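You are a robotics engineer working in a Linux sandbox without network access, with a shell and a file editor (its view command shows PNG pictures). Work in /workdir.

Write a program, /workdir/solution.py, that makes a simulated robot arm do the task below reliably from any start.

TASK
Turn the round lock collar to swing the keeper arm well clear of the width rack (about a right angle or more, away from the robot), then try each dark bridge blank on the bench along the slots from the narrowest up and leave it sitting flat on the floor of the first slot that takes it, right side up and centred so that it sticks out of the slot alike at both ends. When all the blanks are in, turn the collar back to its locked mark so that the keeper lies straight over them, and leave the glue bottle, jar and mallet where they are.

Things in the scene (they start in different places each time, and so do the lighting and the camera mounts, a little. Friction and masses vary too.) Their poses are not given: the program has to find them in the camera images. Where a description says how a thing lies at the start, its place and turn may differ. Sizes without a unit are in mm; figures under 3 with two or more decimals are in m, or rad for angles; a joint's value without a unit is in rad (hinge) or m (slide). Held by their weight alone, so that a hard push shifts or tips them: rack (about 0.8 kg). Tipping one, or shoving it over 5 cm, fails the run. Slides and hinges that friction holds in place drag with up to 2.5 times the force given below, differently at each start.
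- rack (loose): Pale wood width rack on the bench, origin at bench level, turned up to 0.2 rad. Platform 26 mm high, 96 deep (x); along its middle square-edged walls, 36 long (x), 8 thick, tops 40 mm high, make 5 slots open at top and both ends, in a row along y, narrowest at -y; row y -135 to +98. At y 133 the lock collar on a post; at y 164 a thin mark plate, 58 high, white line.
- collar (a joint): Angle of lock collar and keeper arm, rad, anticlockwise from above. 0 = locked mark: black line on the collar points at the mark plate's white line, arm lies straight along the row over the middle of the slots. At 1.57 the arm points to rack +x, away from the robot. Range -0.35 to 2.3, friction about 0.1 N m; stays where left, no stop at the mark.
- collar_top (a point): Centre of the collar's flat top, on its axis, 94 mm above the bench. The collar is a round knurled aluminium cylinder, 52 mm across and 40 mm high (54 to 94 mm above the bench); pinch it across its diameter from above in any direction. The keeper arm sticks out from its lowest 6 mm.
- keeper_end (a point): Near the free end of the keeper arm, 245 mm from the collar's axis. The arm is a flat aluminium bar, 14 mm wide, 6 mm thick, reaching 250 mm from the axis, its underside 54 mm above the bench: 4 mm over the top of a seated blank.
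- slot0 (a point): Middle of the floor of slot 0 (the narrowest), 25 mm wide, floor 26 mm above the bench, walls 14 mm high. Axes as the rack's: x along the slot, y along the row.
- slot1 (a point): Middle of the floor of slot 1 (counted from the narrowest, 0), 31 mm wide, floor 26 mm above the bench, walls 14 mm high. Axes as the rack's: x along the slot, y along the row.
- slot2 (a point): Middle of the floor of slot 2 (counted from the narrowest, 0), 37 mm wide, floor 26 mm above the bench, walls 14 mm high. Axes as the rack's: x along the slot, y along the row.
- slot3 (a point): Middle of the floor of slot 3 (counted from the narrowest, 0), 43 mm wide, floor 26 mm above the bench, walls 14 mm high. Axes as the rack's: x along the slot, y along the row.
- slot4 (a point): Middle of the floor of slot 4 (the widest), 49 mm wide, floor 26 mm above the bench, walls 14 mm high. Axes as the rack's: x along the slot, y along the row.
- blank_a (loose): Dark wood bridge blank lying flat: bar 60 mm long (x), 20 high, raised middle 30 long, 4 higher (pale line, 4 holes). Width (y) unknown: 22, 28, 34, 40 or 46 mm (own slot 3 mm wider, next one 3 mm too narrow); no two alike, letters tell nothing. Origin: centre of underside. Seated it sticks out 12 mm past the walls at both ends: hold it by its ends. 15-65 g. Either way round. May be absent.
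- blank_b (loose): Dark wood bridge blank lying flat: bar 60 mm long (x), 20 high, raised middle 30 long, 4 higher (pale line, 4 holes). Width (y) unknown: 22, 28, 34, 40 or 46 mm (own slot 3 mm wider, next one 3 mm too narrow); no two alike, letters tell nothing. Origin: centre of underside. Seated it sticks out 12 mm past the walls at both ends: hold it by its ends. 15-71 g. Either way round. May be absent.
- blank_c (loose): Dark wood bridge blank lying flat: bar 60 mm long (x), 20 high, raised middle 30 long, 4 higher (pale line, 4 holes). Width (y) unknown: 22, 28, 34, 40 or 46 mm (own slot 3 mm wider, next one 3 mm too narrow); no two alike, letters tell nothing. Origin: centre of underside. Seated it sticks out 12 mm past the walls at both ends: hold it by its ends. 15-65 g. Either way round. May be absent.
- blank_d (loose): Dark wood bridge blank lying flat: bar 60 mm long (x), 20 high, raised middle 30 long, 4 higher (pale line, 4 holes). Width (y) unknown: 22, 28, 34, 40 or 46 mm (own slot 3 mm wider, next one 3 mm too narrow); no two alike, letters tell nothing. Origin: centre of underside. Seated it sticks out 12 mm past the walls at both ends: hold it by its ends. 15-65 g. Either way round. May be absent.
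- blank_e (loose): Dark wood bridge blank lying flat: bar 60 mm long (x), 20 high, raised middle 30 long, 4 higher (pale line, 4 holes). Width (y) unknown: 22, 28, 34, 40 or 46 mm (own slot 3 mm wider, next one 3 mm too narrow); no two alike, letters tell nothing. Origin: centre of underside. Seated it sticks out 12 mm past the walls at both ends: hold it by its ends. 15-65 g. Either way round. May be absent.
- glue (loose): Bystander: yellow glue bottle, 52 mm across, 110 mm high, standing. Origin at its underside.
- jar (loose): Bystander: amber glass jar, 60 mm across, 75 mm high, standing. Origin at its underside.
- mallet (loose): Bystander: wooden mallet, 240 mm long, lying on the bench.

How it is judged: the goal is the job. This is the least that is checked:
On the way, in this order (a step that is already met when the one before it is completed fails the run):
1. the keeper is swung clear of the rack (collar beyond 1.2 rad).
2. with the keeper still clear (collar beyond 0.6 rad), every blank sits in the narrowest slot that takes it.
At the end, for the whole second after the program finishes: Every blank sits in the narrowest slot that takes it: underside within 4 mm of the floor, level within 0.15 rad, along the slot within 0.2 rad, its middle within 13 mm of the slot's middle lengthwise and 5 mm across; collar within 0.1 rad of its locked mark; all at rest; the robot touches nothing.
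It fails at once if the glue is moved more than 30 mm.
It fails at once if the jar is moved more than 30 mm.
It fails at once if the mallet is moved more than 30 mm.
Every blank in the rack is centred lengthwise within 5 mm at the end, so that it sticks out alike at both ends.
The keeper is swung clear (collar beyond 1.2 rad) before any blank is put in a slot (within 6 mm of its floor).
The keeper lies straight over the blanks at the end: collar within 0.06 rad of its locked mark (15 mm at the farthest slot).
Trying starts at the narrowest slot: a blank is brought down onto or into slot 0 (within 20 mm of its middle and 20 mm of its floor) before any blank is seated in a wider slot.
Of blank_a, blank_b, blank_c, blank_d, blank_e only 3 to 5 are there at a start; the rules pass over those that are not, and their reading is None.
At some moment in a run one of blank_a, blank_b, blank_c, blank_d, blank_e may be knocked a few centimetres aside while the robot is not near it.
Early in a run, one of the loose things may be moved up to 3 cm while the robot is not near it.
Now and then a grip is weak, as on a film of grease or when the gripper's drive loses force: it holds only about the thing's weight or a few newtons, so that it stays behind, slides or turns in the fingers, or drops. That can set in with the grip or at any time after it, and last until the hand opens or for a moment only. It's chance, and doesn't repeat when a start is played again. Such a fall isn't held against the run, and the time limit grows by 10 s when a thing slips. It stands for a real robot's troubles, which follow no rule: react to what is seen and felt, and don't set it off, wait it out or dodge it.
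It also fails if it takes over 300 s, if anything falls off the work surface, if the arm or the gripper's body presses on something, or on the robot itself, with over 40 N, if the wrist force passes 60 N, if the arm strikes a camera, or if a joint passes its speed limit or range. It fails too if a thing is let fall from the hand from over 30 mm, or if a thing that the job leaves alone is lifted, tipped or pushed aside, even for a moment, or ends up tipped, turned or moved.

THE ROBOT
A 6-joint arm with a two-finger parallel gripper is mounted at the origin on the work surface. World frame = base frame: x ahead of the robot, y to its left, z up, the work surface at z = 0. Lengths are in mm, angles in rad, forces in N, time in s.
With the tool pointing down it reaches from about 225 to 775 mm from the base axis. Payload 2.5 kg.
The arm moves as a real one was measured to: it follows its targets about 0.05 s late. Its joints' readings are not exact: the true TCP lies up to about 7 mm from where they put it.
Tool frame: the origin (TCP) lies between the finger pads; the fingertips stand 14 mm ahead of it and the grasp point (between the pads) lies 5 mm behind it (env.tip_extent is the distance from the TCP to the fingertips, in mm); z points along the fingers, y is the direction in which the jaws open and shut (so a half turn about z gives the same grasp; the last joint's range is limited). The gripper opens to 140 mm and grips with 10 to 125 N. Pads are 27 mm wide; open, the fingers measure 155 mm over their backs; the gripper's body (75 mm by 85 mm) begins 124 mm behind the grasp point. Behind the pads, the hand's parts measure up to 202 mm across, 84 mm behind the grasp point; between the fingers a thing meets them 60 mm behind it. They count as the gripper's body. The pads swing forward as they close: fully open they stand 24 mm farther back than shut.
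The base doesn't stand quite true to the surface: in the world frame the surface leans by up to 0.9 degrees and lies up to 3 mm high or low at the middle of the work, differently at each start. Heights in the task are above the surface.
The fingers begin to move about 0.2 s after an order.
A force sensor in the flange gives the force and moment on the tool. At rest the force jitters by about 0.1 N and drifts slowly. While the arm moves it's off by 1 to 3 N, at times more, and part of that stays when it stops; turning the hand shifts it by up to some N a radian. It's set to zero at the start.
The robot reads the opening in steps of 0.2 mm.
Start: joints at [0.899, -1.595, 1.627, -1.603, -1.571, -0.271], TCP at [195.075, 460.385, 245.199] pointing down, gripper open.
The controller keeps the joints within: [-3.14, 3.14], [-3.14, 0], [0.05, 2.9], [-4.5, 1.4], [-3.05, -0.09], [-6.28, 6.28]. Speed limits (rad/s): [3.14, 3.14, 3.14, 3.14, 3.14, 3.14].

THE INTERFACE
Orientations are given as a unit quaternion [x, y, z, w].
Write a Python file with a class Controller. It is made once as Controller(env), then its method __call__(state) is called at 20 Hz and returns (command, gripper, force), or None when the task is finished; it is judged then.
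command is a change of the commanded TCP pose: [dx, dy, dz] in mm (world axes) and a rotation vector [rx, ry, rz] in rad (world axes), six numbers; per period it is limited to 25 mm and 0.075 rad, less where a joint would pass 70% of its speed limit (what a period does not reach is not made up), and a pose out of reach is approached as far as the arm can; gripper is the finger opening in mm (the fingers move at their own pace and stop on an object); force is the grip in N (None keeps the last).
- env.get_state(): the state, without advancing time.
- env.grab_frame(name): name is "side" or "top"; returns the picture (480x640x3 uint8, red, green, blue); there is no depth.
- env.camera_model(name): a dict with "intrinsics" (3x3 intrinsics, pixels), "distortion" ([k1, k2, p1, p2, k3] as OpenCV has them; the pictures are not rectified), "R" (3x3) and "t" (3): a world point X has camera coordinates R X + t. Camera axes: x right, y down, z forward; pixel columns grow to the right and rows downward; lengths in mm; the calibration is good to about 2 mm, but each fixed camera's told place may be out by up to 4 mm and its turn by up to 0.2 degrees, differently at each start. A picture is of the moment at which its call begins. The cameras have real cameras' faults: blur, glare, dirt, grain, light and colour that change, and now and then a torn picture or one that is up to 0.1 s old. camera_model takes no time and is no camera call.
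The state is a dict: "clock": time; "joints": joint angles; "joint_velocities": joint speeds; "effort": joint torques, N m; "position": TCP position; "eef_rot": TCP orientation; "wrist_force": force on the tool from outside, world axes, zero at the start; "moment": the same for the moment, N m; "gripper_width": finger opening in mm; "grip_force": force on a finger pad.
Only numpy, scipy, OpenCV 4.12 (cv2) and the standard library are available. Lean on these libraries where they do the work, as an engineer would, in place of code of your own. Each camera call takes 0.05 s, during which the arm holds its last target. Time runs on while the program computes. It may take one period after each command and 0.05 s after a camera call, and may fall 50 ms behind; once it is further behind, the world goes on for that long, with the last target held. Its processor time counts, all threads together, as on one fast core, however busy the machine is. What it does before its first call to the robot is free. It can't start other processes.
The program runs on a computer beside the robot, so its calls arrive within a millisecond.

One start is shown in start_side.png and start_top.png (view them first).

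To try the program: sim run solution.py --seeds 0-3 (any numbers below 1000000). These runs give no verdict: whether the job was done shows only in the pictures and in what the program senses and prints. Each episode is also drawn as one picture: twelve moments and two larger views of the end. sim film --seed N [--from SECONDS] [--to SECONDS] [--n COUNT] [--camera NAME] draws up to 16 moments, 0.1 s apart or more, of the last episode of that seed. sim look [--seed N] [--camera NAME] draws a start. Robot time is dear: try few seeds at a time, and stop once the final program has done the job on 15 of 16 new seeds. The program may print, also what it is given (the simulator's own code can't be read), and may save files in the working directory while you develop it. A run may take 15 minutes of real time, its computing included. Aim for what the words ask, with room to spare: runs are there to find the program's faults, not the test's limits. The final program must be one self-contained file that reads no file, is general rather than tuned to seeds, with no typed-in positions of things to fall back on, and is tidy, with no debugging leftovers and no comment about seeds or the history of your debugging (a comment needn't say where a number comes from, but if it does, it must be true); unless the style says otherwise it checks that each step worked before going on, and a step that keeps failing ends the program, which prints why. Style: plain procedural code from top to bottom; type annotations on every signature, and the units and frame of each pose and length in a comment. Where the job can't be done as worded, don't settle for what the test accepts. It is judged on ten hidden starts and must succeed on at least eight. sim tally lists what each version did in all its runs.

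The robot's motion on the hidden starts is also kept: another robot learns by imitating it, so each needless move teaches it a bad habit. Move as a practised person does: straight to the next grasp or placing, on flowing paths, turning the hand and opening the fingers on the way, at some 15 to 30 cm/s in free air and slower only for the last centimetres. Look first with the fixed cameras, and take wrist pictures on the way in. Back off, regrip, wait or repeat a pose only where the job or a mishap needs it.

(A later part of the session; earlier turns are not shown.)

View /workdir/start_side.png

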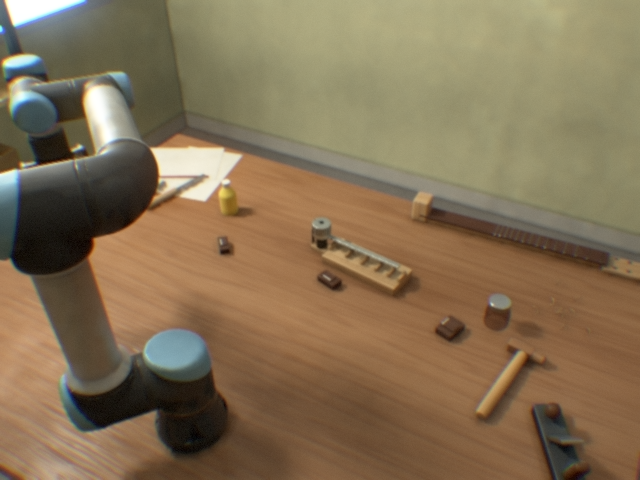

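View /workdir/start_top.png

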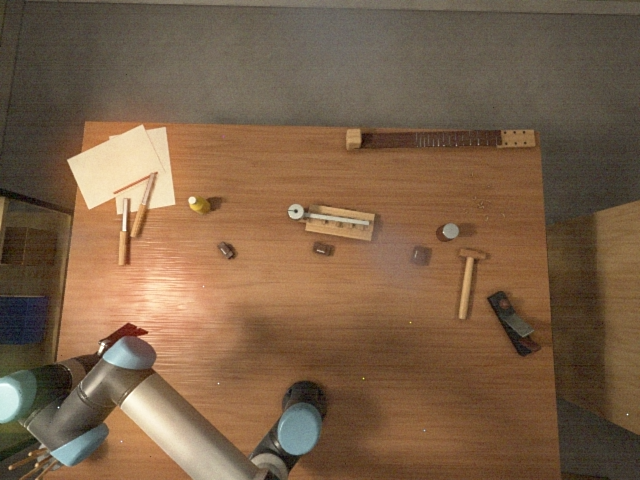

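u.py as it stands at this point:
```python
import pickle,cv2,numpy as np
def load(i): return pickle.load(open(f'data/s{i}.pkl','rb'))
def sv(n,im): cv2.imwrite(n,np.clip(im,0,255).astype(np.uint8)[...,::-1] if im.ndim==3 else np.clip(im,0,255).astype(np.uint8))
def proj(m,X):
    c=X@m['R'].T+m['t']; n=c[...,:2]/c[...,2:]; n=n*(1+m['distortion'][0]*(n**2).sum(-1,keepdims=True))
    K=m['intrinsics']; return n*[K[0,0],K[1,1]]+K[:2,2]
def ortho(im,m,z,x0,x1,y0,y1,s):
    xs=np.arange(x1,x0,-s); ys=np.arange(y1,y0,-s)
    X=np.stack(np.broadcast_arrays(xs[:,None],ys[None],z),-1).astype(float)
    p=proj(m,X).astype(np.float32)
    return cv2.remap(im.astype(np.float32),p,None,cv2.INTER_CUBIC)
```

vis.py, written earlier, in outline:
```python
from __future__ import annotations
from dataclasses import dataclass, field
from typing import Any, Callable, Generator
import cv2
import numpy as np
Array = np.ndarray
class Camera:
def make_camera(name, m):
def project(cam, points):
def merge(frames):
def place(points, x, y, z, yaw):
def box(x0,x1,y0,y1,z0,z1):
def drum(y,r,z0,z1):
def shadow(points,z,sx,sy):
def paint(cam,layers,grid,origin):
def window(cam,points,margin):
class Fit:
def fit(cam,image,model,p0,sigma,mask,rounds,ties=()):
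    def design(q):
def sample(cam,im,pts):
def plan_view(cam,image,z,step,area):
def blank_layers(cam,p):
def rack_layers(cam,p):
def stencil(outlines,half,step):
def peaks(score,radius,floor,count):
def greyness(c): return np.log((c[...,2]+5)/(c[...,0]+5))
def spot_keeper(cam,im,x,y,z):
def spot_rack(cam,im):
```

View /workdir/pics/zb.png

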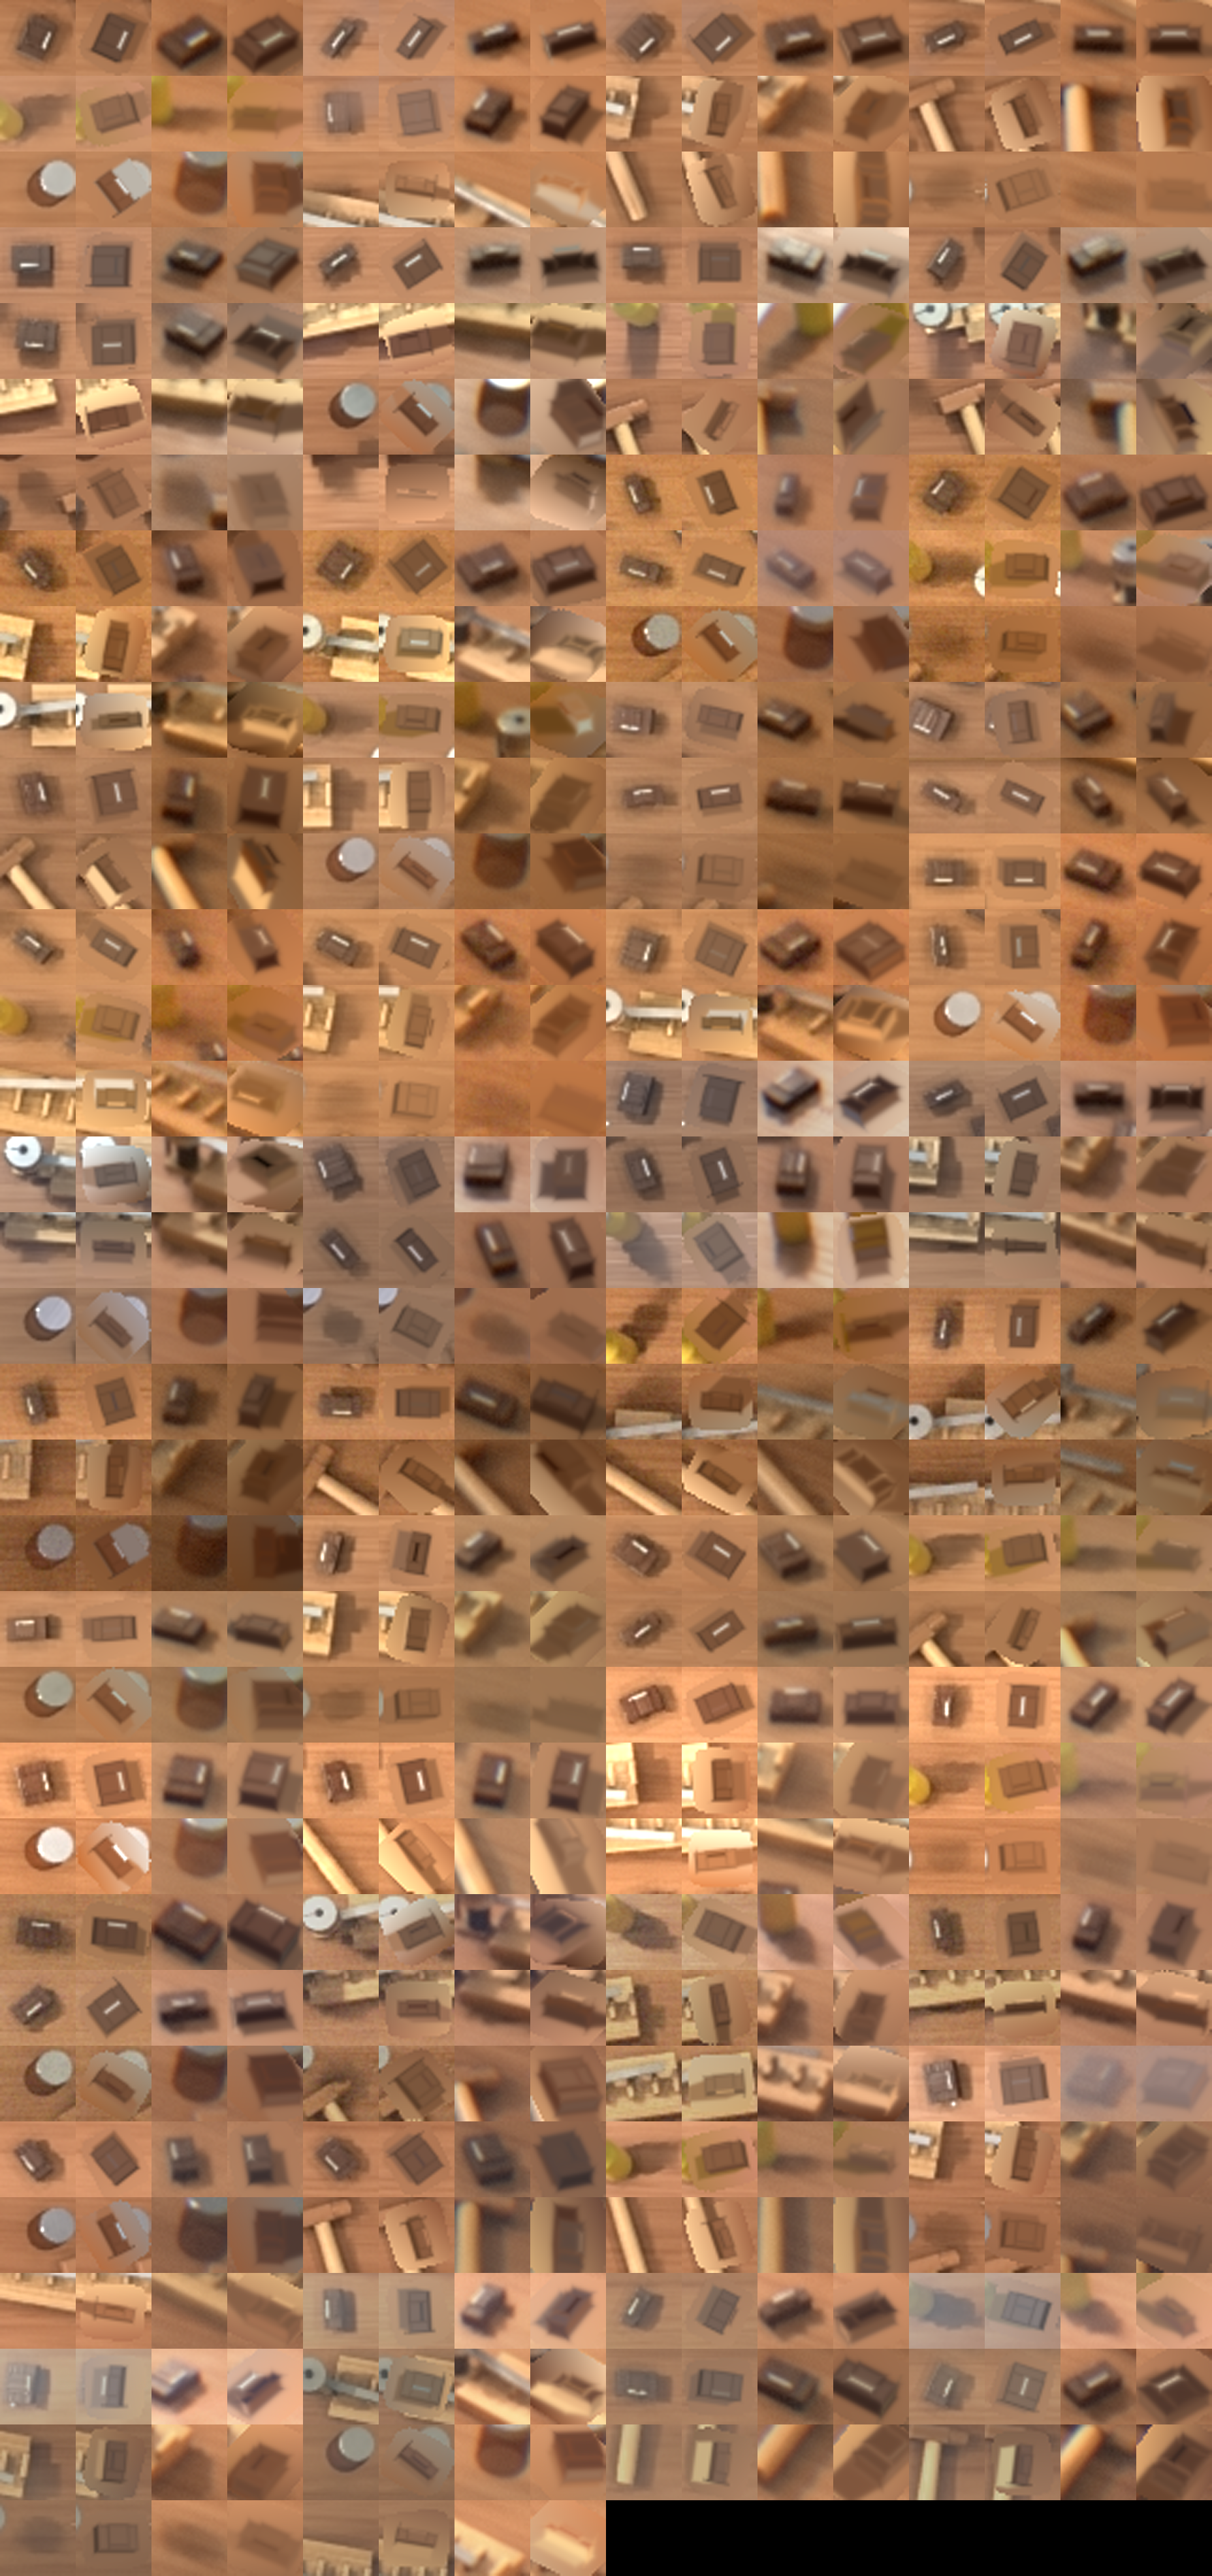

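```bash
cd /workdir; cat >> vis.py <<'E'

def spot_lines(cam,im,z):
    step=2.5
    v=plan_view(cam,im,z+24,step,AREA)
    g=v[...,0]
    bg=cv2.medianBlur(np.clip(g,0,255).astype(np.uint8),61)+np.float32(1)
    dark=1-cv2.GaussianBlur(cv2.morphologyEx(g,cv2.MORPH_OPEN,np.ones((3,3))),(0,0),2)/bg
    b=v[...,2]
    ridge=cv2.GaussianBlur(cv2.morphologyEx(b,cv2.MORPH_TOPHAT,np.ones((5,5)))/bg,(0,0),1.5)
    out=[]
    yaws=np.arange(36)*np.pi/36
    probe=np.array([[(a,l,24.) for a in range(-10,11,4)] for l in (-5,0,5)])
    probes=np.array([place(probe,dx,dy,z,a) for a in yaws for dx in (-2,0,2) for dy in (-2,0,2)])
    for i,j in peaks(ridge*np.clip(dark,0,1),8,.005,16):
        x,y=AREA[0]+step*i,AREA[2]+step*j
        c=sample(cam,im,(probes+(x,y,0)).reshape(len(probes),-1,3))[...,2].reshape(-1,3,6)
        s=np.sort(c[:,1]-np.maximum(c[:,0],c[:,2]),1)[:,:4].mean(1)/bg[j,i]
        k=s.argmax()
        out.append((s[k],*(probes[k,1].mean(0)[:2]+(x,y)),yaws[k//9],dark[j,i]))
    return out
E
cat > v2.py <<'E'
from u import load,sv
from vis import *
import time
np.set_printoptions(precision=2,suppress=True,linewidth=200)
ob=[]
for i in range(12):
    d=load(i);cam=make_camera('top',d['top_m']);im=merge(d['top'][:3])
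    t=time.time();C=spot_lines(cam,im,0);print(i,round(time.time()-t,2),[(round(float(c[0]),2),round(float(c[4]),2)) for c in C if c[0]>0.02])
    for s,x,y,yaw,dk in C:
        if s<.05 or dk<.12: continue
        a=np.arange(-50,50,.5)
        P=place(np.stack(np.broadcast_arrays(a[None],a[:,None],24.),-1),x,y,0,yaw)
        o=cv2.remap(im,project(cam,P).astype(np.float32),None,cv2.INTER_CUBIC);o=o/np.median(o)*110
        o[::20,:6]=255;o[:6,::20]=255
        ob.append(o)
ob+=[ob[0]*0]*9
sv('pics/zb.png',np.vstack([np.hstack(ob[i:i+9]) for i in range(0,len(ob)-9,9)])*1.2)
E
export OMP_NUM_THREADS=1 OPENBLAS_NUM_THREADS=1; python3 v2.py
```

View /workdir/pics/zb.png

```text
0 0.04 [(0.37, 0.35), (0.46, 0.31), (0.37, 0.32), (0.4, 0.32), (0.16, 0.21), (0.11, 0.12), (0.03, 0.14), (0.05, 0.1), (0.03, 0.11), (0.04, 0.12)]
1 0.05 [(0.39, 0.4), (0.52, 0.28), (0.39, 0.28), (0.36, 0.33), (0.45, 0.3), (0.12, 0.29), (0.04, 0.12), (0.09, 0.07), (0.02, 0.12), (0.03, 0.22), (0.03, 0.28), (0.03, 0.13), (0.06, 0.11)]
2 0.05 [(0.35, 0.3), (0.32, 0.35), (0.31, 0.29), (0.3, 0.32), (0.29, 0.31), (0.1, 0.25), (0.02, 0.2), (0.11, 0.16), (0.07, 0.1), (0.03, 0.35), (0.03, 0.19), (0.04, 0.08), (0.06, 0.14)]
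3 0.05 [(0.36, 0.25), (0.33, 0.23), (0.28, 0.25), (0.26, 0.18), (0.21, 0.17), (0.1, 0.23), (0.04, 0.28), (0.12, 0.1), (0.02, 0.1)]
4 0.05 [(0.44, 0.31), (0.35, 0.26), (0.31, 0.32), (0.26, 0.3), (0.28, 0.28), (0.08, 0.14), (0.12, 0.19), (0.08, 0.21), (0.05, 0.09), (0.06, 0.11), (0.05, 0.03), (0.02, 0.17)]
5 0.05 [(0.44, 0.32), (0.38, 0.29), (0.42, 0.27), (0.39, 0.23), (0.37, 0.26), (0.1, 0.24), (0.04, 0.39), (0.08, 0.2), (0.11, 0.13), (0.03, 0.37)]
6 0.05 [(0.2, 0.39), (0.23, 0.25), (0.39, 0.25), (0.04, 0.25), (0.02, 0.48), (0.04, 0.24), (0.04, 0.13), (0.02, 0.29)]
7 0.05 [(0.44, 0.3), (0.41, 0.3), (0.29, 0.17), (0.28, 0.16), (0.19, 0.16), (0.1, 0.13), (0.04, 0.26), (0.06, 0.14), (0.02, 0.15)]
8 0.05 [(0.36, 0.31), (0.44, 0.33), (0.29, 0.35), (0.28, 0.27), (0.07, 0.26), (0.05, 0.21), (0.09, 0.14), (0.05, 0.11), (0.03, 0.07)]
9 0.05 [(0.37, 0.33), (0.32, 0.33), (0.27, 0.27), (0.12, 0.3), (0.08, 0.12), (0.04, 0.17), (0.04, 0.15), (0.1, 0.14), (0.05, 0.19)]
10 0.04 [(0.25, 0.35), (0.27, 0.3), (0.24, 0.34), (0.07, 0.23), (0.11, 0.16), (0.03, 0.28), (0.09, 0.14)]
11 0.05 [(0.16, 0.25), (0.24, 0.2), (0.29, 0.2), (0.27, 0.18), (0.13, 0.17), (0.04, 0.27), (0.09, 0.12), (0.06, 0.09), (0.04, 0.12)]
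```

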